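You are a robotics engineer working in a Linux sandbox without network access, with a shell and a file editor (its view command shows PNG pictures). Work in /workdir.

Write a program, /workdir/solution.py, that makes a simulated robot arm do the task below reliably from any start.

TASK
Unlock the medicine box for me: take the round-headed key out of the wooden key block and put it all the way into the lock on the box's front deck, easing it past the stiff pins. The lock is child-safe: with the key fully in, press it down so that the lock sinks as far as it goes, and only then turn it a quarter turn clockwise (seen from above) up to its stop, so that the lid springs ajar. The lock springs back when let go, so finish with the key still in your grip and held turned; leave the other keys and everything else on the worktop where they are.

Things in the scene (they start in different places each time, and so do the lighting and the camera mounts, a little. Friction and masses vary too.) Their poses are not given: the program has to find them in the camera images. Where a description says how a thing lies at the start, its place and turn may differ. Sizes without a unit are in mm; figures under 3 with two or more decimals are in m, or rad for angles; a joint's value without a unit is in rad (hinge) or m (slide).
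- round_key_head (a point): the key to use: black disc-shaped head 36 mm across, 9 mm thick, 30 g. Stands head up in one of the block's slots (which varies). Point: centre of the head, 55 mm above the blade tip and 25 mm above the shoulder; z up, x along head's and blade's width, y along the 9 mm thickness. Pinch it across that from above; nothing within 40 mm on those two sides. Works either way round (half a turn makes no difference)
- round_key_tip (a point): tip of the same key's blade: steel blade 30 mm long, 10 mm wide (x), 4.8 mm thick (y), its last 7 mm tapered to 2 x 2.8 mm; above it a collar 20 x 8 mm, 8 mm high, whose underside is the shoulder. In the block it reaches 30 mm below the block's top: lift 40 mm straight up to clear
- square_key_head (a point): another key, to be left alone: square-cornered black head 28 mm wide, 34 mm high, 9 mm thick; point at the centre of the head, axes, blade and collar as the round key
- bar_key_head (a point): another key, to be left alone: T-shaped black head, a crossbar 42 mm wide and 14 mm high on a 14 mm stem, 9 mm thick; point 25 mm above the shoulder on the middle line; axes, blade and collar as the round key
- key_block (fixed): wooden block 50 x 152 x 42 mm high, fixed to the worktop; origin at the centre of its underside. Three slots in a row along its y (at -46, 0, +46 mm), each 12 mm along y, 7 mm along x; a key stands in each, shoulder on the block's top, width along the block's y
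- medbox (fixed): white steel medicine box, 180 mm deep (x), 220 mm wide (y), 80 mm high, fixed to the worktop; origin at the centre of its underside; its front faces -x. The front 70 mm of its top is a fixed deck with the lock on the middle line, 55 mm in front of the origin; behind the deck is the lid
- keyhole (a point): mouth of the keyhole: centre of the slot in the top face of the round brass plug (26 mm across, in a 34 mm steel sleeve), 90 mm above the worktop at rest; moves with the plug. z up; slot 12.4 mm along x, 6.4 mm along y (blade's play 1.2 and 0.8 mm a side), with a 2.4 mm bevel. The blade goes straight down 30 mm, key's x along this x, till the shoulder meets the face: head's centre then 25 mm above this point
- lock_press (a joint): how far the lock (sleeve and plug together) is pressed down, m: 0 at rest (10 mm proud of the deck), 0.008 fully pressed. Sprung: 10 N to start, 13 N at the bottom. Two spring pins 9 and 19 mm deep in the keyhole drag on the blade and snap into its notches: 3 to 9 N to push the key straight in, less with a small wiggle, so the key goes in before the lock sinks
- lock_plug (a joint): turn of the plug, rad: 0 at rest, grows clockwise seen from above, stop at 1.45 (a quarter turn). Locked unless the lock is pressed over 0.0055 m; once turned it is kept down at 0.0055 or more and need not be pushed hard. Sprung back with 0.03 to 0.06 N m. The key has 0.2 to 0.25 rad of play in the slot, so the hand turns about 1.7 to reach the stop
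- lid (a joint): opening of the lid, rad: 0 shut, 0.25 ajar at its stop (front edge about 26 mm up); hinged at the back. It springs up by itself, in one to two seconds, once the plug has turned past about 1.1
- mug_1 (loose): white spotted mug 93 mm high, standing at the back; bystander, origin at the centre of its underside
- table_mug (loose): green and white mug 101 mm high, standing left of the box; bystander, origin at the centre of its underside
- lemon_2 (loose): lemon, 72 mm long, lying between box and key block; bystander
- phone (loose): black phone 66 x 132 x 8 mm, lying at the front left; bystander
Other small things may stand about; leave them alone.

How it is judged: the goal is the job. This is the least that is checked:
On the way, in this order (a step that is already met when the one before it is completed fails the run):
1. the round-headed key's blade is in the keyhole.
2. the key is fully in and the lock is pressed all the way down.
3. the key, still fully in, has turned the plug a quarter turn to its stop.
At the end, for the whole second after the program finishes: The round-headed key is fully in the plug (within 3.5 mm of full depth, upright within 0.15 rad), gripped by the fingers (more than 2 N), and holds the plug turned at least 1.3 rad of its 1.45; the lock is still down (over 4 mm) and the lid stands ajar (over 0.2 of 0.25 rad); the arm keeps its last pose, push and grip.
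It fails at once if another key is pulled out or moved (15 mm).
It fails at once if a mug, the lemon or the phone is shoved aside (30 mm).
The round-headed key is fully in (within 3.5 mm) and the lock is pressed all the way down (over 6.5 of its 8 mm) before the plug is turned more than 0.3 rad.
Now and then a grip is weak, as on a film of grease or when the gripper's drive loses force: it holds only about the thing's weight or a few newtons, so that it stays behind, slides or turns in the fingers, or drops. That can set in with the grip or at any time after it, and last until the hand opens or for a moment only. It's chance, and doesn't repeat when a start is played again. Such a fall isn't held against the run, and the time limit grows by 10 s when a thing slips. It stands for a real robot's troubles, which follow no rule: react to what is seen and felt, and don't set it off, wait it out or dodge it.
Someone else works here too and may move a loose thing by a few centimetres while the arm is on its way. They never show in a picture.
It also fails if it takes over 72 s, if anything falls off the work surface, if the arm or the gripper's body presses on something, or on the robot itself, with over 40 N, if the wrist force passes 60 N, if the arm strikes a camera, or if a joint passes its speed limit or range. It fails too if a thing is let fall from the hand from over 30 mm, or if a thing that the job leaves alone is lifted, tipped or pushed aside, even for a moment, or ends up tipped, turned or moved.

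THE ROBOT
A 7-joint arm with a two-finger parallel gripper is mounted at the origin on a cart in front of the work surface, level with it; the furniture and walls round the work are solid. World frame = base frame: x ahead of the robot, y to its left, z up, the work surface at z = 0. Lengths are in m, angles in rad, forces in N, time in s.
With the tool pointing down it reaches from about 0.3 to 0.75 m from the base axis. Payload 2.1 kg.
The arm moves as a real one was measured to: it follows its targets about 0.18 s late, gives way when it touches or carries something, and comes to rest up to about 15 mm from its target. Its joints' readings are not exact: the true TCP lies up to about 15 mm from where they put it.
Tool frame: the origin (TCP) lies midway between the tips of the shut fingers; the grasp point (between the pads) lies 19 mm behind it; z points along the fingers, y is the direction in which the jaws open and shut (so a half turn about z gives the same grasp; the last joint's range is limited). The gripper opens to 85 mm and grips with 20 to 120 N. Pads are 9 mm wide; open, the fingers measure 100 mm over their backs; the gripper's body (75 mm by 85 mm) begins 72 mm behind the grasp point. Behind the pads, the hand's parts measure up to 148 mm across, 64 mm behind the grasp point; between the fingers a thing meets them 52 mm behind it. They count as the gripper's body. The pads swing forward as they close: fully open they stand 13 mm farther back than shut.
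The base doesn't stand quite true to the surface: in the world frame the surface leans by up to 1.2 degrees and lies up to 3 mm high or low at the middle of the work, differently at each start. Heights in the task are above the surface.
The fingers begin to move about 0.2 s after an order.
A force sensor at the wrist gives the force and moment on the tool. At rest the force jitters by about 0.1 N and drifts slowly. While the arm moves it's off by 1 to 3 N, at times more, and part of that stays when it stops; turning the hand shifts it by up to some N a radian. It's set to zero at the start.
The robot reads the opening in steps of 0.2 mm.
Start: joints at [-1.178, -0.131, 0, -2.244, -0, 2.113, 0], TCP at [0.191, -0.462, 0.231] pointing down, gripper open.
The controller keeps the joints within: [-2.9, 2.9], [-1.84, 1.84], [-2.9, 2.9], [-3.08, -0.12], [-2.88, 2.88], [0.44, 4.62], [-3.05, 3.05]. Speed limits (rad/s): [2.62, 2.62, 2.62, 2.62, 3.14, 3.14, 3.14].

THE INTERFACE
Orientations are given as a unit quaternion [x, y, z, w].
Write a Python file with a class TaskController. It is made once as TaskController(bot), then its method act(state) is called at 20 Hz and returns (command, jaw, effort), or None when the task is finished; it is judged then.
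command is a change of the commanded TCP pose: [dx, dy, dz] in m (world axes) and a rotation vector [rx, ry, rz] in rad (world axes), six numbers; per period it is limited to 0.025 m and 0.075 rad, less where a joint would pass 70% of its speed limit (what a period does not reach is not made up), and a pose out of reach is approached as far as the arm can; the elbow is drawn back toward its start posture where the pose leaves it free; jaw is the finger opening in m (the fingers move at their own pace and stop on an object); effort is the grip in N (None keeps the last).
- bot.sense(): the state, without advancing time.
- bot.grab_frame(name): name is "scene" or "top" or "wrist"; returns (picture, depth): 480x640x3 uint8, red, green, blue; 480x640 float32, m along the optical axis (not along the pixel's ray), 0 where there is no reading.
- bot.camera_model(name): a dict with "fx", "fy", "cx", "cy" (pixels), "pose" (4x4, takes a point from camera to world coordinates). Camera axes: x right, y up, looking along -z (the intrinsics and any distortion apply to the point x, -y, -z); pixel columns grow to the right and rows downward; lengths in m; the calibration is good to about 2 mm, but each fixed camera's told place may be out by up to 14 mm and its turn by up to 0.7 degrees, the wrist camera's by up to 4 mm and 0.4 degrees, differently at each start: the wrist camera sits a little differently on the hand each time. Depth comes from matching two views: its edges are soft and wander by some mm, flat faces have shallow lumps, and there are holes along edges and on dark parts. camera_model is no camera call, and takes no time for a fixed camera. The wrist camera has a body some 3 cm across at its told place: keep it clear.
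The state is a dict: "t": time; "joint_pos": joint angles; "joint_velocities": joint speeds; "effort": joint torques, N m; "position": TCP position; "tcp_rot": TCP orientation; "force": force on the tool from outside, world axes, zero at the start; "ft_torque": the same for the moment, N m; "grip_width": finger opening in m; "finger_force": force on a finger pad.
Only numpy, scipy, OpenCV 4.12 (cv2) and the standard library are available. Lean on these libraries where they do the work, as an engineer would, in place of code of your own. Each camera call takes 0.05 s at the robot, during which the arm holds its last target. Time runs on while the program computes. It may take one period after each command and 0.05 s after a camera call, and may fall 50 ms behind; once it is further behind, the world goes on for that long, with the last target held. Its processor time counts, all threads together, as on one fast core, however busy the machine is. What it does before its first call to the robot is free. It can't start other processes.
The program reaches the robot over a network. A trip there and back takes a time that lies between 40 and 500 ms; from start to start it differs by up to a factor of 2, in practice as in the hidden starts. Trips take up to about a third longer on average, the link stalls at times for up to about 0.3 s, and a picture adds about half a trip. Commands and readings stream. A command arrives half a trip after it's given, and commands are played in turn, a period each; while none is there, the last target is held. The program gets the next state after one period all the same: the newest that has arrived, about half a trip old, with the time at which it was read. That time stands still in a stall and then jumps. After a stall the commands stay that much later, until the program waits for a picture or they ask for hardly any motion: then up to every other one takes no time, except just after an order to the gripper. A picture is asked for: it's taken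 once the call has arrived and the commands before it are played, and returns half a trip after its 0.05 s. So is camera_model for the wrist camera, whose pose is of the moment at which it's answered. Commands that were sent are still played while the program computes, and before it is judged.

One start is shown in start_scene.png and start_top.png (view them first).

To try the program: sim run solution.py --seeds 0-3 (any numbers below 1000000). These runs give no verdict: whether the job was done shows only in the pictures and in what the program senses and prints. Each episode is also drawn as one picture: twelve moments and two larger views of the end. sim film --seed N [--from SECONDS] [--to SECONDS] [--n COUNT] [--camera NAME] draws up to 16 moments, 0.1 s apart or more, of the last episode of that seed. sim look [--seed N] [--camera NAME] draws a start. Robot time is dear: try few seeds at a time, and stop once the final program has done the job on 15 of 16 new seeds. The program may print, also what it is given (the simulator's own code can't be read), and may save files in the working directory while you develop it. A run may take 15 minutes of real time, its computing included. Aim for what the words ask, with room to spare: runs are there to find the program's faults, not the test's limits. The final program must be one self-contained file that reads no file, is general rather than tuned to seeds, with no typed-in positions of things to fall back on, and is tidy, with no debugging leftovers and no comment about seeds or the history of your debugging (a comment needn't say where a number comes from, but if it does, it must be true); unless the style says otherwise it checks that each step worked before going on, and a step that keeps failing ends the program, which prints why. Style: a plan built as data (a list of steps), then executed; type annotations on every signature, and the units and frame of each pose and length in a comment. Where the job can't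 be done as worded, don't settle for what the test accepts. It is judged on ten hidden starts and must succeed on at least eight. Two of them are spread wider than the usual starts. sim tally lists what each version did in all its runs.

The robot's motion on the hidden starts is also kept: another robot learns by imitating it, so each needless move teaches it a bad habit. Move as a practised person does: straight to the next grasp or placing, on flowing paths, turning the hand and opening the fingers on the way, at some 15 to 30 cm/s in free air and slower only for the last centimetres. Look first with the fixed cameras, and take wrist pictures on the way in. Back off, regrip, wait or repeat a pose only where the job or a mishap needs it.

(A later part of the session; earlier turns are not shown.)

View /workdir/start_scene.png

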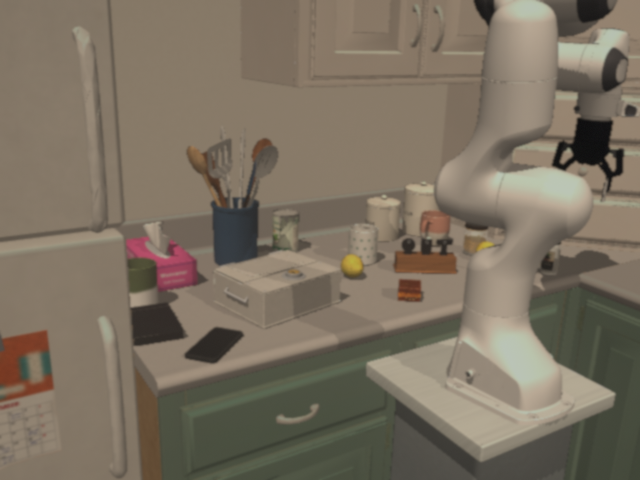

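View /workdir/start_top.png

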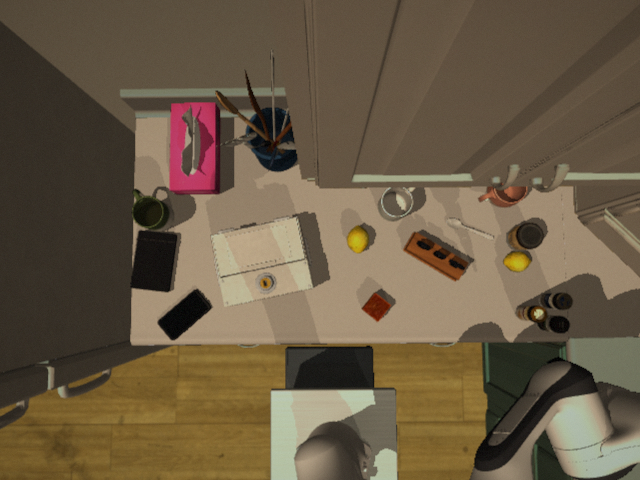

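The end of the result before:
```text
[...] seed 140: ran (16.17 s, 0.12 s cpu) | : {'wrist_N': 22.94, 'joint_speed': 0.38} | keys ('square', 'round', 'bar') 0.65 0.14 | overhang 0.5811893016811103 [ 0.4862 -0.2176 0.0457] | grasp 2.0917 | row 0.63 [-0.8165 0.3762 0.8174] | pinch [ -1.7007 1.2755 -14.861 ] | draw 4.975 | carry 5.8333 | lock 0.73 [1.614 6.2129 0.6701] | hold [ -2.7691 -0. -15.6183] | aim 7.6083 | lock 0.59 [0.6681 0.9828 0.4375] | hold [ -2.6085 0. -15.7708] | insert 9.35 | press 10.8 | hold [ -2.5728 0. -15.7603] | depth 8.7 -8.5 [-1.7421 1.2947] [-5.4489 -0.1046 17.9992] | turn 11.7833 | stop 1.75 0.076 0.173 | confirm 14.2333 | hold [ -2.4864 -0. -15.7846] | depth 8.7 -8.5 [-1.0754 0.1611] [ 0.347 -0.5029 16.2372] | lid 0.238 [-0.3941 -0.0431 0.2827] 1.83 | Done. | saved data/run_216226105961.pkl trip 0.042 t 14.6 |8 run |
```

```bash
cd /workdir; cat solution.py | head -330
```

```bash
cd /workdir; cat solution.py | tail -n +331
```

```text
"""Unlock the medicine box: fetch the round-headed key, put it in, press the lock down, turn it.

Units are m, rad, N and s. "World" is the robot's base frame as its joint readings give it. The
top camera finds the key block and the lock roughly; the wrist camera, corrected on the finger
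pads, finds them exactly on the way in; the wrist force guides the key in the lock.
"""
from __future__ import annotations

import itertools
from collections import Counter, deque
from dataclasses import dataclass
from typing import Any, Callable, Iterator, Sequence

import cv2
import numpy as np
from scipy.interpolate import CubicHermiteSpline
from scipy.optimize import least_squares
from scipy.spatial.transform import Rotation

Array = np.ndarray
State = dict[str, Any]
Ticks = Iterator[None]  # a motion: it yields once per control period

cv2.setNumThreads(1)

PERIOD = 0.05  # s
UP = np.array([0.0, 0.0, 1.0])

# Sizes of the things, m.
BLOCK_SIZE = (0.050, 0.152)  # block frame x, y
BLOCK_HEIGHT = 0.042
SLOT_OFFSETS = (-0.046, 0.0, 0.046)  # along the row of keys
BOX_SIZE = (0.180, 0.220)  # box frame x, y
BOX_HEIGHT = 0.080
LOCK_PROUD = 0.010  # plug's face above the deck, at rest
LOCK_TRAVEL = 0.008
PLUG_RADIUS = 0.013
HINGE_BEHIND_LOCK = 0.145
HEAD_RADIUS = 0.018
HEAD_THICKNESS = 0.009
HEAD_HEIGHT = 0.025  # head's centre above the shoulder
BLADE_LENGTH = 0.030
ON_FIRST_PIN = 0.021  # the shoulder's height above the plug when the tip rests on the first pin

# The hand, tool frame, m.
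PAD_X = (-0.0045, 0.0045)
PAD_Y = np.array([0.0002, 0.0013])  # outward from the opening as read
PAD_Z_OPEN = (-0.0575, -0.0135)  # with the jaws fully open
JAW_OPEN = 0.085
JAW_READY = 0.040
KEY_GONE = 0.001  # an opening that leaves no room for the key
JAW_LOOSE = 0.020  # lets go of the key but keeps it from toppling
HEAD_IN_HAND = np.array([0.0, 0.0, -0.017])  # where the head's centre is meant to be held
GRIP_FORCE = 100.0  # N
WRIST_LENGTH = 0.34  # from the TCP back to the top of the arm's wrist
WRIST_ROOM = 0.065  # the wrist's radius and a margin

TRAVEL_SPEED = 0.20  # mean speed in free air, m/s
TURN_SPEED = 0.9  # mean turning speed in free air, rad/s
CONTACT_SPEED = 0.03  # m/s
ARM_STIFFNESS = 750.0  # N/m
ARM_FREQUENCY, ARM_DAMPING = 8.0, 0.6  # rad/s and damping ratio of the arm's response to its target
TRIM_LIMIT = np.array([0.025, 0.025, 0.025, 0.08, 0.08, 0.08])  # m and rad, as a hand pose
PRESS_FORCE = 18.0  # N; the lock's spring gives 13 N at the bottom
LEANS = (0.2, -0.2, 0.4, -0.4, 0.0)  # rad; each moves the key's tip by less than the keyhole's bevel catches
HAND_TURN = 1.7  # rad from rest to the plug's stop, with the key's play


class Setback(Exception):
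    """A step did not work."""


class WeakGrip(Setback):
    """The key is between the fingers but not firmly held."""


class KeyLost(Setback):
    """The key is no longer between the fingers."""


class WrongKey(Setback):
    """The hand is over one of the other keys."""


class Missed(Setback):
    """The key's tip has not gone into its hole."""


# ---------------------------------------------------------------------------------- geometry

def heading(yaw: float) -> Array:
    """Level unit vector at this angle (rad) from the world's x."""
    return np.array([np.cos(yaw), np.sin(yaw), 0.0])


def nearest_half_turn(yaw: float, wanted: float) -> float:
    """The angle (rad) that equals yaw up to half turns and lies nearest to wanted."""
    return wanted + (yaw - wanted + np.pi / 2) % np.pi - np.pi / 2


def hand_pose(position: Array, normal: Array, yaw: float) -> Array:
    """Hand pose [x, y, z (m), tilt about x, tilt about y, yaw (rad)], world, pointing along -normal."""
    tilt = np.array([-normal[1], normal[0]]) / np.sinc(np.arccos(min(normal[2], 1.0)) / np.pi)
    return np.array([*position, *tilt, yaw])


def orientation(pose: Array) -> Rotation:
    """Tool-to-world rotation of a hand pose."""
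    return Rotation.from_rotvec([pose[3], pose[4], 0.0]) * Rotation.from_euler("xz", [np.pi, pose[5]])


def tool_frame(state: State) -> Array:
    """Tool-to-world transform (4x4, m) as read."""
    frame = np.eye(4)
    frame[:3, :3] = Rotation.from_quat(state["tcp_rot"]).as_matrix()
    frame[:3, 3] = state["position"]
    return frame


def transform(frame: Array, points: Array) -> Array:
    return points @ frame[:3, :3].T + frame[:3, 3]


def cuboid(xs: Sequence[float], ys: Sequence[float], zs: Sequence[float]) -> Array:
    return np.array(list(itertools.product(xs, ys, zs)))


def circle(radius: float) -> Array:
    angles = np.linspace(0.0, 2 * np.pi, 40, endpoint=False)
    return radius * np.c_[np.cos(angles), np.sin(angles)]


@dataclass(frozen=True)
class Plane:
    """A nearly level plane, world."""
    point: Array  # m
    normal: Array  # unit, upward

    def height(self, points: Array) -> Array:
        return (points - self.point) @ self.normal

    def raised(self, height: float) -> Plane:
        return Plane(self.point + height * self.normal, self.normal)

    def foot(self, point: Array) -> Array:
        return point - self.height(point) * self.normal


def fit_plane(points: Array, level: float) -> Plane:
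    """The plane of most of the points (world, m) that lie near the height z = level (m)."""
    points = points[np.abs(points[:, 2] - level) < 0.035]
    if len(points) < 200:
        raise Setback("the worktop is not in view")
    design = np.c_[points[:, :2], np.ones(len(points))]
    slope = np.array([0.0, 0.0, np.median(points[:, 2])])
    for tolerance in (0.012, 0.007, 0.004, 0.003):
        near = np.abs(points[:, 2] - design @ slope) < tolerance
        slope = np.linalg.lstsq(design[near], points[near, 2], rcond=None)[0]
    normal = np.array([-slope[0], -slope[1], 1.0])
    return Plane(points[near].mean(axis=0), normal / np.linalg.norm(normal))


@dataclass(frozen=True)
class Site:
    """A place on a fixed thing, world."""
    point: Array  # m
    normal: Array  # the thing's up
    yaw: float  # rad; direction of the width of a key that stands there

    def frame(self) -> Array:
        """Transform (4x4, m) from the frame of a key whose shoulder is at the point to the world."""
        across = np.cross(self.normal, heading(self.yaw))
        across /= np.linalg.norm(across)
        frame = np.eye(4)
        frame[:3] = np.c_[np.cross(across, self.normal), across, self.normal, self.point]
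        return frame

    def local(self, points: Array) -> Array:
        """World points (m) as rows in that frame."""
        return transform(np.linalg.inv(self.frame()), points.reshape(-1, 3))

    def moved(self, shift: Array) -> Site:
        return Site(self.point + shift, self.normal, self.yaw)


def slab(half_width: float, bottom: float, top: float) -> Array:
    """Vertices (key frame, m) of a flat part of a key's head, whose top and bottom edges are rounded."""
    xs, face, edge = (-half_width, half_width), HEAD_THICKNESS / 2, 0.0025
    return np.vstack([cuboid(xs, (-face, face), (bottom + edge, top - edge)),
                      cuboid(xs, (edge - face, face - edge), (bottom, top))])


# Convex parts of each key's black head: vertices in the key's frame, origin at the shoulder, m.
COLLAR = cuboid((-0.010, 0.010), (-0.004, 0.004), (0.0, 0.008))
DISC = np.array([[x, side * y, HEAD_HEIGHT + z] for side in (-1, 1)
                 for y, radius in ((0.003, HEAD_RADIUS), (HEAD_THICKNESS / 2, HEAD_RADIUS - 0.0013))
                 for x, z in circle(radius)])
KEY_SHAPES = {
    "round": (COLLAR, DISC),
    "square": (COLLAR, slab(0.014, 0.008, 0.042)),
    "bar": (COLLAR, slab(0.007, 0.005, 0.035), slab(0.021, 0.028, 0.042)),
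}


# -------------------------------------------------------------------------------- perception

@dataclass(frozen=True)
class View:
    """A picture and the camera that took it."""
    rgb: Array
    depth: Array  # m along the optical axis, 0 for no reading
    lens: dict[str, Any]  # fx, fy, cx, cy in pixels
    pose: Array  # camera to world, 4x4, m

    def project(self, points: Array) -> Array:
        """Pixels (column, row) of world points (m)."""
        x, y, z = ((points - self.pose[:3, 3]) @ self.pose[:3, :3]).T
        return np.stack([self.lens["cx"] - self.lens["fx"] * x / z, self.lens["cy"] + self.lens["fy"] * y / z], -1)

    def rays(self, pixels: Array) -> Array:
        """World directions through the pixels, scaled to unit depth."""
        x = (pixels[..., 0] - self.lens["cx"]) / self.lens["fx"]
        y = (self.lens["cy"] - pixels[..., 1]) / self.lens["fy"]
        return np.stack([x, y, -np.ones_like(x)], -1) @ self.pose[:3, :3].T

    def cloud(self, stride: int) -> Array:
        """World point (m) of every stride-th pixel, NaN where there is no reading."""
        rows, columns = np.mgrid[:self.depth.shape[0]:stride, :self.depth.shape[1]:stride]
        depth = self.depth[::stride, ::stride, None]
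        return self.pose[:3, 3] + self.rays(np.stack([columns, rows], -1)) * np.where(depth > 0, depth, np.nan)

    def on_plane(self, pixels: Array, plane: Plane) -> Array:
        """World points (m) where the pixels' rays meet the plane."""
        rays, eye = self.rays(pixels), self.pose[:3, 3]
        return eye - rays * (plane.height(eye) / (rays @ plane.normal))[..., None]

    def shifted(self, point: Array, shift: Array, normal: Array) -> Array:
        """The world point (m), level with this one, that is seen shift pixels away from it."""
        return self.on_plane(self.project(point) + shift, Plane(point, normal))


def gradient(image: Array) -> Array:
    return np.dstack([cv2.Sobel(image, cv2.CV_32F, 1, 0, scale=0.125), cv2.Sobel(image, cv2.CV_32F, 0, 1, scale=0.125)])


class Edges:
    """Edge directions of an image, for finding outlines that are darker than their surroundings."""

    def __init__(self, image: Array, faint: float) -> None:
        slope = gradient(image.astype(np.float32))
        self.field = slope / (np.hypot(slope[..., 0], slope[..., 1]) + np.float32(faint))[..., None]

    @classmethod
    def of_black(cls, view: View) -> Edges:
        return cls(cv2.cvtColor(view.rgb, cv2.COLOR_RGB2GRAY), faint=5.0)

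    @classmethod
    def of_brass(cls, view: View) -> Edges:
        red, blue = view.rgb[..., 0].astype(np.float32), view.rgb[..., 2].astype(np.float32)
        return cls(cv2.GaussianBlur((blue - red) / (blue + red + 30), (3, 3), 0), faint=0.03)

    def scores(self, parts: Sequence[Array], reach: int) -> Array:
        """Agreement (-1 to 1) with the outline of convex parts (pixels) at each shift up to reach pixels."""
        vertices = np.vstack(parts)
        corner = np.floor(vertices.min(axis=0)) - 4
        width, height = (vertices.max(axis=0) - corner + 5).astype(int)
        outside = np.full((height, width), 255, np.uint8)
        for part in parts:
            hull = cv2.convexHull(np.round((part - corner) * 16).astype(np.int32))
            cv2.fillConvexPoly(outside, hull, 0, cv2.LINE_AA, 4)
        outline = gradient(outside.astype(np.float32))
        window = cv2.warpAffine(self.field, np.c_[np.eye(2), reach - corner], (width + 2 * reach, height + 2 * reach),
                                flags=cv2.INTER_NEAREST)
        return cv2.matchTemplate(window, outline, cv2.TM_CCORR) / np.linalg.norm(outline, axis=2).sum()


def peak(scores: Array) -> tuple[Array, float]:
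    """Best shift (pixels, refined by a parabola) in a map of scores, and its score."""
    _, best, _, (column, row) = cv2.minMaxLoc(scores[1:-1, 1:-1])
    shift = np.array([column, row]) + 1.0 - len(scores) // 2
    for axis, (before, at, after) in enumerate((scores[row + 1, column:column + 3], scores[row:row + 3, column + 1])):
        shift[axis] += np.clip((after - before) / max(2 * (2 * at - before - after), 1e-6), -1, 1)
    return shift, best


def find_rectangle(view: View, mask: Array, plane: Plane, size: tuple[float, float], name: str) -> Site:
    """The blob of the mask that best fits a rectangle (short, long side, m) on the plane.

    The site's yaw is that of the short side."""
    mask = cv2.morphologyEx(mask.astype(np.uint8), cv2.MORPH_CLOSE, np.ones((5, 5), np.uint8))
    mask = cv2.morphologyEx(mask, cv2.MORPH_OPEN, np.ones((3, 3), np.uint8))
    candidates = []
    for contour in cv2.findContours(mask, cv2.RETR_EXTERNAL, cv2.CHAIN_APPROX_SIMPLE)[0]:
        rim = view.on_plane(contour[:, 0].astype(float), plane)
        centre, sides, degrees = cv2.minAreaRect(rim[:, :2].astype(np.float32))
        yaw = np.radians(degrees) + (np.pi / 2 if sides[0] > sides[1] else 0.0)
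        site = Site(plane.foot(np.array([*centre, rim[:, 2].mean()])), plane.normal, yaw)
        candidates.append((np.abs(np.sort(sides) - size).sum(), site))
    misfit, site = min(candidates, key=lambda candidate: candidate[0], default=(np.inf, None))
    if misfit > 0.3 * sum(size):
        raise Setback(f"the top camera does not see the {name}")
    return site


def survey_worktop(view: View, hand: Array) -> tuple[Site, Site, float]:
    """From the top camera: the centre of the block's top, the keyhole, and the world x (m) from which on
    something overhangs the block at the height of the arm's wrist. The parked hand is at hand (world, m)."""
    cloud = view.cloud(1)
    in_reach = (cloud[..., 0] > 0.2) & (np.hypot(cloud[..., 0], cloud[..., 1]) < 0.85)
    worktop = fit_plane(cloud[in_reach][::7], 0.0)
    height = np.where(in_reach, worktop.height(cloud), np.nan)
    hue, saturation, value = cv2.split(cv2.cvtColor(view.rgb, cv2.COLOR_RGB2HSV))

    wood = (hue < 19) & (saturation > 110) & (value > 30) & (height > 0.02) & (height < 0.09)
    block = find_rectangle(view, wood, worktop.raised(BLOCK_HEIGHT), BLOCK_SIZE, "key block")

    box_top = np.abs(height - BOX_HEIGHT) < 0.018
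    box = find_rectangle(view, box_top, worktop.raised(BOX_HEIGHT), BOX_SIZE, "medicine box")
    face = worktop.raised(BOX_HEIGHT + LOCK_PROUD)
    brass = Edges.of_brass(view)
    found = []
    for yaw in (box.yaw, box.yaw + np.pi):
        guess = Site(face.foot(box.point - 0.055 * heading(yaw)), face.normal, yaw)
        found.append(match_plug(view, brass, guess, reach=12))
    lock, score = max(found, key=lambda match: match[1])
    if score < 0.3:
        raise Setback("the top camera does not see the lock")

    behind_block = (cloud[..., 0] > hand[0] + 0.2) & (np.abs(cloud[..., 1] - block.point[1]) < 0.15)
    overhead = cloud[behind_block & (height > WRIST_LENGTH + 0.05) & (height < WRIST_LENGTH + 0.28)]
```

```text
    overhang = np.percentile(overhead[:, 0], 10) if len(overhead) > 50 else np.inf
    return (Site(block.point, block.normal, block.yaw + np.pi / 2),
            Site(lock.point, lock.normal, nearest_half_turn(lock.yaw, 0.0)), overhang)


def match_plug(view: View, brass: Edges, guess: Site, reach: int) -> tuple[Site, float]:
    """The keyhole, searched up to reach pixels from the guess and level with it, and the match's score."""
    rim = transform(guess.frame(), np.c_[circle(PLUG_RADIUS), np.zeros(40)])
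    shift, score = peak(brass.scores([view.project(rim)], reach))
    return Site(view.shifted(guess.point, shift, guess.normal), guess.normal, guess.yaw), score


def calibrate_mount(view: View, opening: float) -> Array:
    """Camera-to-tool transform (4x4, m), shifted so that the open pads lie where they are seen.

    The view's pose is the told camera-to-tool transform."""
    black = Edges.of_black(view)
    pads = [cuboid(PAD_X, side * (opening / 2 + PAD_Y), PAD_Z_OPEN) for side in (-1, 1)]
    centres = np.array([pad.mean(axis=0) for pad in pads])
    offset = np.zeros(3)
    for reach in (28, 6, 3):
        matches = [peak(black.scores([view.project(pad - offset)], reach)) for pad in pads]
        seen = view.project(centres - offset) + [shift for shift, _ in matches]
        offset = least_squares(lambda trial: (view.project(centres - trial) - seen).ravel(), offset, method="lm").x
    if min(score for _, score in matches) < 0.2 or np.linalg.norm(offset) > 0.008:
        raise Setback("the wrist camera does not see the finger pads")
    mount = view.pose.copy()
    mount[:3, 3] += offset
    return mount


def levelled(view: View, site: Site, height: float) -> Site:
    """The site, set height (m) above the worktop in view and square to it."""
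    cloud = view.cloud(5).reshape(-1, 3)
    near = np.linalg.norm(cloud[:, :2] - site.point[:2], axis=1) < 0.25
    plane = fit_plane(cloud[near], site.point[2] - height).raised(height)
    return Site(plane.foot(site.point), plane.normal, site.yaw)


def face_height(view: View, site: Site, expected: float, length: float, flanks: tuple[float, float]) -> float:
    """Height (m) above the site of a flat face that lies near the expected height.

    It is measured up to length (m) along the site's x and between the flanks (m) on either side."""
    x, y, z = site.local(view.cloud(4)).T
    on_face = (np.abs(x) < length) & (np.abs(y) > flanks[0]) & (np.abs(y) < flanks[1]) & (np.abs(z - expected) < 0.008)
    if on_face.sum() < 30:
        raise Setback("the wrist camera does not see the face round the key's hole")
    return float(np.median(z[on_face]))


def deck_height(view: View, lock: Site) -> float:
    """Height (m) of the box's deck above the keyhole: negative."""
    return face_height(view, lock, -LOCK_PROUD, 0.025, (0.032, 0.09))


def key_outline(view: View, block: Site, slot: int, shape: str) -> list[Array]:
    """Pixels of the convex parts of a key that stands in a slot."""
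    return [view.project(transform(block.frame(), part + [SLOT_OFFSETS[slot], 0, 0])) for part in KEY_SHAPES[shape]]


def follow_heads(view: View, block: Site, shift: Array) -> Site:
    """The block, moved so that its keys' heads shift by so many pixels."""
    heads = block.point + HEAD_HEIGHT * block.normal
    return block.moved(view.shifted(heads, shift, block.normal) - heads)


def identify_keys(view: View, guess: Site) -> tuple[Site, tuple[str, ...]]:
    """From a slanting wrist view: the centre of the block's top, and the shape of the key in each slot."""
    block = levelled(view, guess, BLOCK_HEIGHT)
    black = Edges.of_black(view)
    leeway = np.ones((7, 7), np.uint8)  # each key may be a few pixels off its place in the row
    for reach in (70, 10):
        maps = {(slot, shape): black.scores(key_outline(view, block, slot, shape), reach)
                for slot in range(3) for shape in KEY_SHAPES}
        lenient = {key: cv2.dilate(scores, leeway) for key, scores in maps.items()}
        totals = {order: sum(lenient[key] for key in enumerate(order)) / 3
                  for order in itertools.permutations(KEY_SHAPES)}
        order = max(totals, key=lambda candidate: totals[candidate].max())
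        shift, score = peak(cv2.GaussianBlur(totals[order], leeway.shape, 0))
        block = follow_heads(view, block, shift)
    print("keys", order, round(score, 2), round(totals[order].max() - max(t.max() for o, t in totals.items() if o.index("round") != order.index("round")), 3))  #DBG
    if score < 0.3:
        raise Setback("the wrist camera does not see the keys")
    first, last = (view.shifted(transform(block.frame(), np.array([SLOT_OFFSETS[slot], 0.0, HEAD_HEIGHT])),
                                peak(maps[slot, order[slot]])[0], block.normal) for slot in (0, 2))
    row = last - first
    return Site(block.point, block.normal, nearest_half_turn(np.arctan2(row[1], row[0]), block.yaw)), order


def locate_block(view: View, guess: Site, order: Sequence[str]) -> Site:
    """From a close wrist view: the centre of the block's top, by the outline of its row of keys."""
    block = levelled(view, guess, BLOCK_HEIGHT)
    black = Edges.of_black(view)
    for reach in (50, 4):
        outline = [part for slot, shape in enumerate(order) for part in key_outline(view, block, slot, shape)]
        shift, score = peak(black.scores(outline, reach))
        block = follow_heads(view, block, shift)
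        if score < 0.2:
            raise Setback("the wrist camera has lost the keys")
        block = block.moved(face_height(view, block, 0.0, 0.07, (0.011, 0.021)) * block.normal)
    print("row", round(score, 2), (block.point - guess.point) * 1e3)  #DBG
    return block


def locate_lock(view: View, guess: Site) -> Site:
    """From a wrist view: the keyhole at rest."""
    lock = levelled(view, guess, BOX_HEIGHT + LOCK_PROUD)
    brass = Edges.of_brass(view)
    lock, _ = match_plug(view, brass, lock, reach=80)
    lock, score = match_plug(view, brass, lock.moved((deck_height(view, lock) + LOCK_PROUD) * lock.normal), reach=5)
    print("lock", round(score, 2), (lock.point - guess.point) * 1e3)  #DBG
    if score < 0.2:
        raise Setback("the wrist camera does not see the lock")
    return lock


def locate_head(view: View, guess: Site) -> Array | None:
    """Centre (world, m) of the round key's head, by the depth of its rim, or None if it is not near the guess.

    The guess is for the head's centre, and the head must lie in the guess's x-z plane."""
    cloud = guess.local(view.cloud(2))
    eye = guess.local(view.pose[:3, 3])[0, ::2]
    away = -eye / np.linalg.norm(eye)
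    cloud = cloud[(np.abs(cloud[:, 1]) < 0.0027) & (np.abs(cloud[:, 0]) < 0.04) & (np.abs(cloud[:, 2] - 0.01) < 0.045)]
    points = cloud[:, ::2]

    def on_rim(centres: Array, some: Array, tolerance: float) -> Array:
        offsets = centres[..., None, :] - some
        return (np.abs(np.linalg.norm(offsets, axis=-1) - HEAD_RADIUS) < tolerance) & (offsets @ away > 0.008)

    if len(points) < 40:
        return None
    grid = np.mgrid[-0.018:0.0181:0.002, -0.032:0.0361:0.002].reshape(2, -1).T
    centre = grid[on_rim(grid, points[::len(points) // 150 + 1], 0.0013).sum(axis=1).argmax()]
    for tolerance in (0.003, 0.002):
        rim = on_rim(centre, points, tolerance)
        if rim.sum() < 30:
            return None
        centre = centre + least_squares(lambda step: np.linalg.norm(points[rim] - centre - step, axis=1) - HEAD_RADIUS,
                                        np.zeros(2), loss="soft_l1", f_scale=0.0005).x
    across = (points[on_rim(centre, points, 0.001)] - centre) @ [away[1], -away[0]]
    filled = np.count_nonzero(np.histogram(across, bins=10, range=(-0.015, 0.015))[0] >= 2)
    print("   rim", centre * 1e3, rim.sum(), filled, round(np.median(cloud[rim, 1]) * 1e3, 1))  #DBG
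    if filled < 7:
        return None
    return transform(guess.frame(), np.array([centre[0], 0.0, centre[1]]))


def is_round(view: View, head: Site) -> bool:
    """Whether the top of the head with this centre falls away to both sides, as only the round key's does."""
    x, y, z = head.local(view.cloud(2)).T
    flanks = (np.abs(y) < 0.003) & (np.abs(np.abs(x) - 0.0115) < 0.0025) & (z > 0.004) & (z < 0.025)
    print("   round", flanks.sum(), np.median(np.hypot(x, z)[flanks]) * 1e3)  #DBG
    return flanks.sum() < 5 or np.median(np.hypot(x, z)[flanks]) < HEAD_RADIUS + 0.0012


def lid_angle(view: View, lock: Site) -> float:
    """Opening of the lid (rad)."""
    x, y, z = lock.local(view.cloud(4)).T
    z = z + LOCK_PROUD
    on_lid = (x > 0.05) & (x < 0.09) & (np.abs(y) < 0.09) & (z > -0.008) & (z < 0.035)
    return float(np.median(np.arctan2(z[on_lid], HINGE_BEHIND_LOCK - x[on_lid]))) if on_lid.sum() > 30 else 0.0


# ------------------------------------------------------------------------------------ motion

class Arm:
    """Makes the soft, sticky arm follow a reference hand pose (see hand_pose), and works the gripper.

    A model of the arm's lag is fed with the targets sent. What the arm falls short of that model is
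    friction or sag, and is added to the next targets as a trim."""

    def __init__(self, state: State) -> None:
        tool_x = tool_frame(state)[:3, 0]
        self.state = state
        self.reference = hand_pose(state["position"], UP, np.arctan2(tool_x[1], tool_x[0]))
        self.velocity = np.zeros(6)  # of the reference, m/s and rad/s
        self.pose = self.reference.copy()  # as read
        self.trim = np.zeros(6)  # m and rad
        self.trimmed = np.array([0.0, 0.0, 0.0, 1.0, 1.0, 1.0])  # 1 for the coordinates that are held by position feedback
        self.jaw = JAW_OPEN  # m
        self.trip = 0.1  # network round trip, s
        self.elapsed = 0.0  # s between the last two states
        self.tare = np.zeros(3)  # force reading with nothing touched, world, N
        self._target = self.reference.copy()
        self._under_way: deque[tuple[float, Array]] = deque()
        self._played = self.reference.copy()
        self._model = self.reference.copy()
        self._model_velocity = np.zeros(6)
        self._forces: deque[Array] = deque([state["force"]], maxlen=8)

    def observe(self, state: State) -> None:
        """Take in a new state and update the trim."""
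        start, self.elapsed, self.state = self.state["t"], state["t"] - self.state["t"], state
        self._forces.append(state["force"])
        tool = tool_frame(state)
        turned = (np.arctan2(tool[1, 0], tool[0, 0]) - self.pose[5] + np.pi) % (2 * np.pi) - np.pi
        self.pose = hand_pose(state["position"], -tool[:3, 2], self.pose[5] + turned)
        moments, step = np.linspace(start, state["t"], int(self.elapsed / 0.01) + 2, retstep=True)
        for moment in moments[1:]:
            while self._under_way and self._under_way[0][0] <= moment:
                self._played = self._under_way.popleft()[1]
            pull = ARM_FREQUENCY * (self._played - self._model) - 2 * ARM_DAMPING * self._model_velocity
            self._model_velocity += step * ARM_FREQUENCY * pull
            self._model += step * self._model_velocity
        trust = self.trimmed / (1 + (self._model_velocity / [0.02, 0.03, 0.02, 1.0, 1.0, 0.2]) ** 2)
        self.trim += trust * min(self.elapsed / 0.12, 0.6) * (self._model - self.pose - self.trim)
        self.trim = np.clip(self.trim, -TRIM_LIMIT, TRIM_LIMIT)

    def command(self) -> Array:
        """This period's change of the commanded pose: m and a rotation vector (rad), world."""
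        change = self.reference + self.trim - self._target
        for part, limit in ((slice(0, 3), 0.022), (slice(3, 6), 0.072)):
            change[part] *= min(1.0, limit / max(np.linalg.norm(change[part]), 1e-9))
        turn = orientation(self._target + change) * orientation(self._target).inv()
        self._target = self._target + change
        self._under_way.append((self.state["t"] + self.trip + PERIOD, self._target))
        return np.r_[change[:3], turn.as_rotvec()]

    def force(self) -> Array:
        """Contact force on the tool, world, N."""
        return self.state["force"] - self.tare

    def zero_force(self) -> None:
        self.tare = np.median(self._forces, axis=0)

    def off_target(self) -> Array:
        """How far (m) the TCP is from the reference, along the tool's axes."""
        return np.abs(orientation(self.reference).inv().apply(self.reference[:3] - self.pose[:3]))

    def glide(self, goal: Array, speed: float, passing: Array | None = None, exact: bool = False) -> Ticks:
        """Move smoothly to a hand pose at a mean speed (m/s); stop, or pass it at a velocity (world, m/s).

        Friction changes with the direction of travel, so the position is trimmed only on an exact, final approach;
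        and its height only on the way up, as the arm comes down true by itself."""
        self.trimmed = np.array([exact, exact, exact and goal[2] > self.reference[2], 1.0, 1.0, 1.0])
        change = goal - self.reference
        duration = max(np.linalg.norm(change[:3]) / speed, np.linalg.norm(change[3:]) / TURN_SPEED, 0.3)
        periods = int(np.ceil(duration / PERIOD))
        final = np.zeros(6) if passing is None else np.r_[passing, 0.0, 0.0, 0.0]
        path = CubicHermiteSpline([0.0, periods * PERIOD], [self.reference, goal], [self.velocity, final])
        for time in PERIOD * np.arange(1, periods + 1):
            self.reference, self.velocity = path(time), path(time, 1)
            self.trim *= np.where(self.trimmed, 1.0, 0.8)
            yield

    def hold(self, limit: float, until: Callable[[], bool] = lambda: False) -> Ticks:
        """Stay until the condition is met, at most limit (s)."""
        self.velocity = np.zeros(6)
        for _ in range(round(limit / PERIOD)):
            if until():
                return
            yield

    def bear(self, load: float, down: Array, give_way: bool = True) -> None:
        """For one period, push along down (world) toward a load (N), giving way to sideways forces."""
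        self.velocity = np.zeros(6)
        self.trimmed[:3] = [not give_way, not give_way, 0.0]
        if self.elapsed == 0.0:
            return
        gain = 0.55 / (self.trip + 0.2) / ARM_STIFFNESS  # m/s per N
        force = self.force()
        self.reference[:3] += PERIOD * down * np.clip(gain * (load + force @ down), -CONTACT_SPEED, CONTACT_SPEED)
        if give_way:
            self.reference[:2] += PERIOD * gain * (force[:2] - np.clip(force[:2], -1.0, 1.0))

    def let_up(self) -> None:
        """Return to position control where the hand is; the target's sideways lead becomes trim."""
        self.trim[:3] = (self._target - self.pose)[:3] * [1, 1, 0]
        self.reference[:3] = self.pose[:3]
        self.velocity = np.zeros(6)


# -------------------------------------------------------------------------------------- task

class Job:
    """What is known about the scene, and the steps of the task."""

    block: Site  # centre of the block's top
< truncated lines 280-387 >
... head."""
        arm, down = self.arm, -self.block.normal
        self.open_hand(JAW_READY)
        above, close = (self.ducked(self.holding_at(self.slot(), height)) for height in (0.075, 0.048))
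        if np.linalg.norm((above - arm.reference)[:2]) > 0.02:
            yield from arm.glide(above, 0.15, passing=0.10 * down)
        yield from arm.glide(close, 0.075, passing=0.05 * down)
        view = self.look()
        self.block = locate_block(view, self.block, self.order)
        expected = self.slot().moved(HEAD_HEIGHT * self.block.normal)
        head = locate_head(view, expected)
        if head is None or head[2] < expected.point[2] - 0.006:
            raise KeyLost("the round key is not in its slot")
        if not is_round(view, Site(head, expected.normal, expected.yaw)):
            raise WrongKey("the key under the hand is not the round one")
        yield from self.pinch(Site(head, expected.normal, expected.yaw))

    def open_hand(self, opening: float) -> None:
        self.arm.jaw = opening
        self.head, self.lean, self.misses = HEAD_IN_HAND.copy(), 0.0, 0

    def pinch(self, head: Site) -> Ticks:
        """Bring the open fingers astride the head with this centre and shut them on it."""
        arm = self.arm
        approach = itertools.chain(arm.glide(self.holding_at(head, -HEAD_HEIGHT), 0.055, exact=True), arm.hold(0.15),
                                   arm.hold(1.5, lambda: (arm.off_target() < [0.003, 0.003, 0.0045]).all()))
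        for _ in approach:
            if arm.force()[2] > 9.0 and arm.reference[2] < arm.pose[2]:
                arm.let_up()
                raise Setback("a fingertip has landed on something")
            yield
        arm.zero_force()
        arm.jaw = 0.0
        yield from arm.hold(1.2, lambda: arm.state["finger_force"] > 0.5 * GRIP_FORCE)
        self.check_squeeze()
        self.head = transform(np.linalg.inv(tool_frame(arm.state)), head.point) * [1, 0, 1]
        print("   pinch", transform(np.linalg.inv(tool_frame(arm.state)), head.point) * 1e3)  #DBG

    def draw(self) -> Ticks:
        """Draw the key straight out of its slot; under the cupboard, lean back before rising further."""
        arm, slot = self.arm, self.slot()
        if self.too_far_in(arm.reference) > 0.01:
            yield from self.rise(0.044, 0.05, passing=0.0)
            self.measure_hold(self.look())
            if self.head[2] > HEAD_IN_HAND[2] + 0.008:
                raise WeakGrip("the key has slid in the fingers")
            leaning = self.ducked(self.holding_at(slot, 0.052))
            yield from self.carrying(arm.glide(leaning, 0.05, passing=0.06 * slot.normal))
            yield from self.carrying(arm.glide(self.ducked(self.holding_at(slot, 0.08)), 0.1, passing=0.12 * slot.normal))
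        else:
            yield from self.rise(0.07, 0.09, passing=0.16)

    def rise(self, height: float, speed: float, passing: float) -> Ticks:
        """Lift the key height (m) straight up in its slot, at a mean and a final speed (m/s), while the grip holds."""
        arm, slot = self.arm, self.slot()
        for _ in self.carrying(arm.glide(self.holding_at(slot, height), speed, passing * slot.normal)):
            if (arm.reference - self.holding_at(slot, 0.0))[2] < 0.025:
                self.check_squeeze()
            yield

    def carry(self) -> Ticks:
        """Carry the key toward the lock, turning it on the way, and find the keyhole."""
        onward = (self.lock.point - self.block.point) * [1, 1, 0]
        onward /= np.linalg.norm(onward)
        viewpoint = self.holding_at(self.lock.moved(-0.03 * onward), BLADE_LENGTH + 0.06)
        viewpoint[0] -= self.too_far_in(viewpoint)
        yield from self.carrying(self.arm.glide(viewpoint, TRAVEL_SPEED, passing=0.08 * onward - 0.04 * UP))
        view = self.look()
        self.lock = locate_lock(view, self.lock)
        self.measure_hold(view)

    def aim(self) -> Ticks:
        """Bring the key's tip down to the keyhole."""
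        arm, down = self.arm, -self.lock.normal
        yield from self.carrying(arm.glide(self.tip_at(0.032), 0.08, passing=0.05 * down))
        yield from self.carrying(arm.glide(self.tip_at(0.014), 0.04, passing=0.025 * down, exact=True))
        view = self.look()
        self.lock = locate_lock(view, self.lock)
        self.measure_hold(view)
        yield from self.carrying(arm.glide(self.tip_at(0.002), 0.025, passing=0.02 * down, exact=True))
        yield from self.carrying(arm.hold(2.5, lambda: (arm.off_target()[:2] < [0.003, 0.0018]).all()))
        arm.zero_force()

    def insert(self) -> Ticks:
        """Ease the key past the pins, with a small wiggle where they hold it up."""
        arm, wiggle = self.arm, 0.0
        for _ in range(round(5.0 / PERIOD)):
            self.check_key_there()
            height, load = self.shoulder_height(self.lock), arm.force() @ self.lock.normal
            entered = height < BLADE_LENGTH - 0.006
            if height < 0.002:
                arm.reference[5] = self.lock.yaw
                return
            if height > 0.012 and load > (13.0 if entered else 7.0):
                raise Missed("the key's tip has missed the keyhole")
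            if entered and (load > 4.0 or np.sin(wiggle) ** 2 > 0.1):
                wiggle += np.pi / 5
            arm.reference[5] = self.lock.yaw + 0.06 * np.sin(wiggle)
            arm.bear(PRESS_FORCE, -self.lock.normal, give_way=entered)
            yield
        raise Setback("the key does not go past the pins")

    def press(self) -> Ticks:
        """Press the lock down as far as it goes, and see that the key has gone down with it."""
        arm = self.arm
        if self.lean:
            raise WeakGrip("the key sits askew in the fingers")
        for _ in range(round(4.0 / PERIOD)):
            self.check_squeeze()
            height, load = self.shoulder_height(self.lock), arm.force() @ self.lock.normal
            if load > PRESS_FORCE - 2.0:
                break
            if height < (-0.005 if load < 5.0 else -LOCK_TRAVEL - 0.006):
                raise WeakGrip("the fingers slide down the key")
            arm.bear(PRESS_FORCE + 3.0, -self.lock.normal)
            yield
        view = self.look()
        self.measure_hold(view)
        if self.head[2] < 0.0015 - HEAD_HEIGHT:
            raise WeakGrip("the fingers have slid down to the lock")
        if self.key_depth(view) < LOCK_TRAVEL - 0.001:
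            raise Setback("key and lock are not all the way down")

    def key_depth(self, view: View) -> float:
        """How far (m) the held key's shoulder is below the keyhole's place at rest, judged by the deck in view."""
        head = self.lock.local(transform(view.pose @ np.linalg.inv(self.mount), self.head))[0]
        depth = deck_height(view, self.lock) + LOCK_PROUD + HEAD_HEIGHT - head[2]
        print("   depth", round(depth * 1e3, 1), round(self.shoulder_height(self.lock) * 1e3, 1), head[:2] * 1e3, self.arm.force())  #DBG
        return depth

    def keep_pressing(self) -> None:
        """For one period, keep the lock down."""
        self.check_squeeze()
        self.arm.bear(PRESS_FORCE, -self.lock.normal)

    def turn(self) -> Ticks:
        """Turn the key clockwise about its own axis until the stop is felt."""
        arm, speed = self.arm, 0.0
        arm.trimmed[5] = 0.0
        running: list[float] = []  # moments (N m) met shortly before the stop
        while (sent := self.lock.yaw - arm.reference[5]) < HAND_TURN + 0.45:
            self.keep_pressing()
            turned, moment = self.lock.yaw - arm.pose[5], arm.state["ft_torque"][2]
            if 0.9 < turned < HAND_TURN - 0.25:
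                running.append(moment)
            elif running and turned > HAND_TURN - 0.15 and moment > np.median(running) + 0.08:
                print("   stop", round(turned, 2), round(np.median(running), 3), round(moment, 3))  #DBG
                return
            if moment > 0.5:
                raise Setback("the plug does not turn")
            speed = min(speed + 0.2, 1.2, 0.25 + 3.0 * max(HAND_TURN - sent, 0.0))
            if arm.elapsed > 0.0:
                self.spin(-speed * PERIOD)
            yield
        raise WeakGrip("the plug's stop is not felt")

    def spin(self, angle: float) -> None:
        """Turn the reference about the key's axis (rad, anticlockwise from above)."""
        reference = self.arm.reference
        reference[:3] += orientation(reference).apply(self.head)
        reference[5] += angle
        reference[:3] -= orientation(reference).apply(self.head)

    def confirm(self) -> Ticks:
        """Hold the key turned until the lid is seen ajar."""
        for _ in range(6):
            for _ in range(round(0.4 / PERIOD)):
                self.keep_pressing()
                yield
            view = self.look()
            self.measure_hold(view)
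            self.keep_pressing()
            if self.key_depth(view) < 0.0045:
                raise Setback("the key has come up")
            print("   lid", round(lid_angle(view, self.lock), 3), self.arm.state["ft_torque"], round(self.lock.yaw - self.arm.pose[5], 2))  #DBG
            if lid_angle(view, self.lock) > 0.22:
                return
        raise Setback("the lid stays shut")

    # The steps below are taken only after a mishap.

    def unload(self) -> Ticks:
        """Stop pushing on the key."""
        arm = self.arm
        for _ in range(round(3.0 / PERIOD)):
            if arm.force()[2] < 2.5:
                break
            arm.bear(-3.0, -UP)
            yield
        arm.let_up()

    def regrip(self, head: Site, opening: float) -> Ticks:
        """Let go of the key and pinch it afresh where its head's centre is."""
        arm = self.arm
        self.open_hand(opening)
        yield from arm.hold(1.0, lambda: arm.state["grip_width"] > opening - 0.002)
        yield from self.pinch(head)

    def regrip_in_block(self) -> Ticks:
        """Lower the key back into its slot and take it again."""
        arm, slot = self.arm, self.slot()
        arm.velocity = np.zeros(6)
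        for _ in itertools.chain(arm.glide(self.holding_at(slot, 0.0), 0.05), arm.hold(0.3)):
            if arm.force()[2] > 5.0:
                break
            yield
        yield from self.unload()
        if self.shoulder_height(slot) > 0.02:
            self.measure_hold(self.look())
            if self.shoulder_height(slot) > 0.02:
                raise Missed("the key does not go back into its slot")
        yield from self.regrip(slot.moved(HEAD_HEIGHT * slot.normal), JAW_LOOSE)

    def regrip_in_lock(self) -> Ticks:
        """Turn the key back to rest if it was turned, take it again and set it upright."""
        arm, lock = self.arm, self.lock
        while (remaining := lock.yaw - arm.reference[5]) > 1e-6:
            self.spin(min(remaining, 1.2 * PERIOD))
            arm.bear(3.0, -lock.normal)
            yield
        yield from arm.hold(0.6, lambda: lock.yaw - arm.pose[5] < 0.1)
        yield from self.unload()
        if arm.state["grip_width"] < KEY_GONE or arm.jaw > 0.0:
            along, up, opening = 0.0, HEAD_HEIGHT + ON_FIRST_PIN, JAW_READY
        else:
            along, _, up = lock.local(self.measure_hold(self.look()))[0]
            opening = JAW_LOOSE
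        head = transform(lock.frame(), np.array([along, 0.0, HEAD_HEIGHT + np.clip(up - HEAD_HEIGHT, 0.0, ON_FIRST_PIN)]))
        yield from self.regrip(Site(head, lock.normal, lock.yaw), opening)
        if up > HEAD_HEIGHT + 0.005:
            along, _, up = lock.local(self.measure_hold(self.look()))[0]
            print("   standing", along * 1e3, up * 1e3)  #DBG
            if abs(along) > 0.004:
                self.lean = -np.arctan2(along, up + 0.004)
                yield from arm.glide(self.holding_at(lock, up - HEAD_HEIGHT), CONTACT_SPEED, exact=True)

    def back_off(self) -> Ticks:
        """Lift the tip off the lock. The key may have swung in the fingers, unseen: try the next lean."""
        self.lean = LEANS[self.misses % len(LEANS)] * (1 if self.head[0] < 0 else -1)
        self.misses += 1
        arm = self.arm
        arm.let_up()
        rise = BLADE_LENGTH + 0.012 - self.shoulder_height(self.lock)
        yield from self.carrying(arm.glide(arm.reference + np.r_[rise * self.lock.normal, 0.0, 0.0, 0.0], 0.05))


@dataclass(frozen=True)
class Step:
    """A step of the plan: what to do, which step follows, and which one follows each kind of setback."""
    name: str
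    run: Callable[[Job], Ticks]
    then: str | None
    remedies: dict[type[Setback], str]
    tries: int = 7


IN_LOCK = {Setback: "regrip in lock"}
PLAN = [
    Step("survey", Job.survey, "find key", {Setback: "survey"}),
    Step("find key", Job.find_key, "grasp", {Setback: "find key"}),
    Step("grasp", Job.grasp, "draw", {WeakGrip: "regrip in block", WrongKey: "find key", Setback: "grasp"}),
    Step("draw", Job.draw, "carry", {KeyLost: "grasp", Setback: "regrip in block"}),
    Step("carry", Job.carry, "aim", {KeyLost: "grasp", Setback: "carry"}),
    Step("aim", Job.aim, "insert", {KeyLost: "regrip in lock", Setback: "aim"}),
    Step("insert", Job.insert, "press", {Missed: "back off", **IN_LOCK}),
    Step("press", Job.press, "turn", IN_LOCK),
    Step("turn", Job.turn, "confirm", IN_LOCK),
    Step("confirm", Job.confirm, None, IN_LOCK),
    Step("regrip in block", Job.regrip_in_block, "draw", {WeakGrip: "regrip in block", Missed: "draw", Setback: "grasp"}),
    Step("regrip in lock", Job.regrip_in_lock, "insert", {KeyLost: None, **IN_LOCK}),
    Step("back off", Job.back_off, "aim", {}),
]


class TaskController:
    """Executes the plan, one control period per call of act."""

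    def __init__(self, bot: Any) -> None:
        self.job = Job(bot)
        self.ticks = self.execute(PLAN)

    def execute(self, plan: Sequence[Step]) -> Ticks:
        steps = {step.name: step for step in plan}
        failures: Counter[str] = Counter()
        name: str | None = plan[0].name
        while name is not None:
            step = steps[name]
            try:
                print(step.name, self.job.arm.state["t"])  #DBG
                yield from step.run(self.job)
                name = step.then
            except Setback as setback:
                failures[step.name] += 1
                name = next((remedy for kind, remedy in step.remedies.items() if isinstance(setback, kind)), None)
                if name is None or failures[step.name] >= step.tries:
                    print(f"Giving up at '{step.name}': {setback}.")
                    return
                print(f"Setback at '{step.name}': {setback}; going on with '{name}'.")
        print("Done: the key is held at its stop and the lid is ajar.")

    def act(self, state: State) -> tuple[Array, float, float] | None:
        arm = self.job.arm
        arm.observe(state)
        for _ in self.ticks:
            return arm.command(), arm.jaw, GRIP_FORCE
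        return None
```

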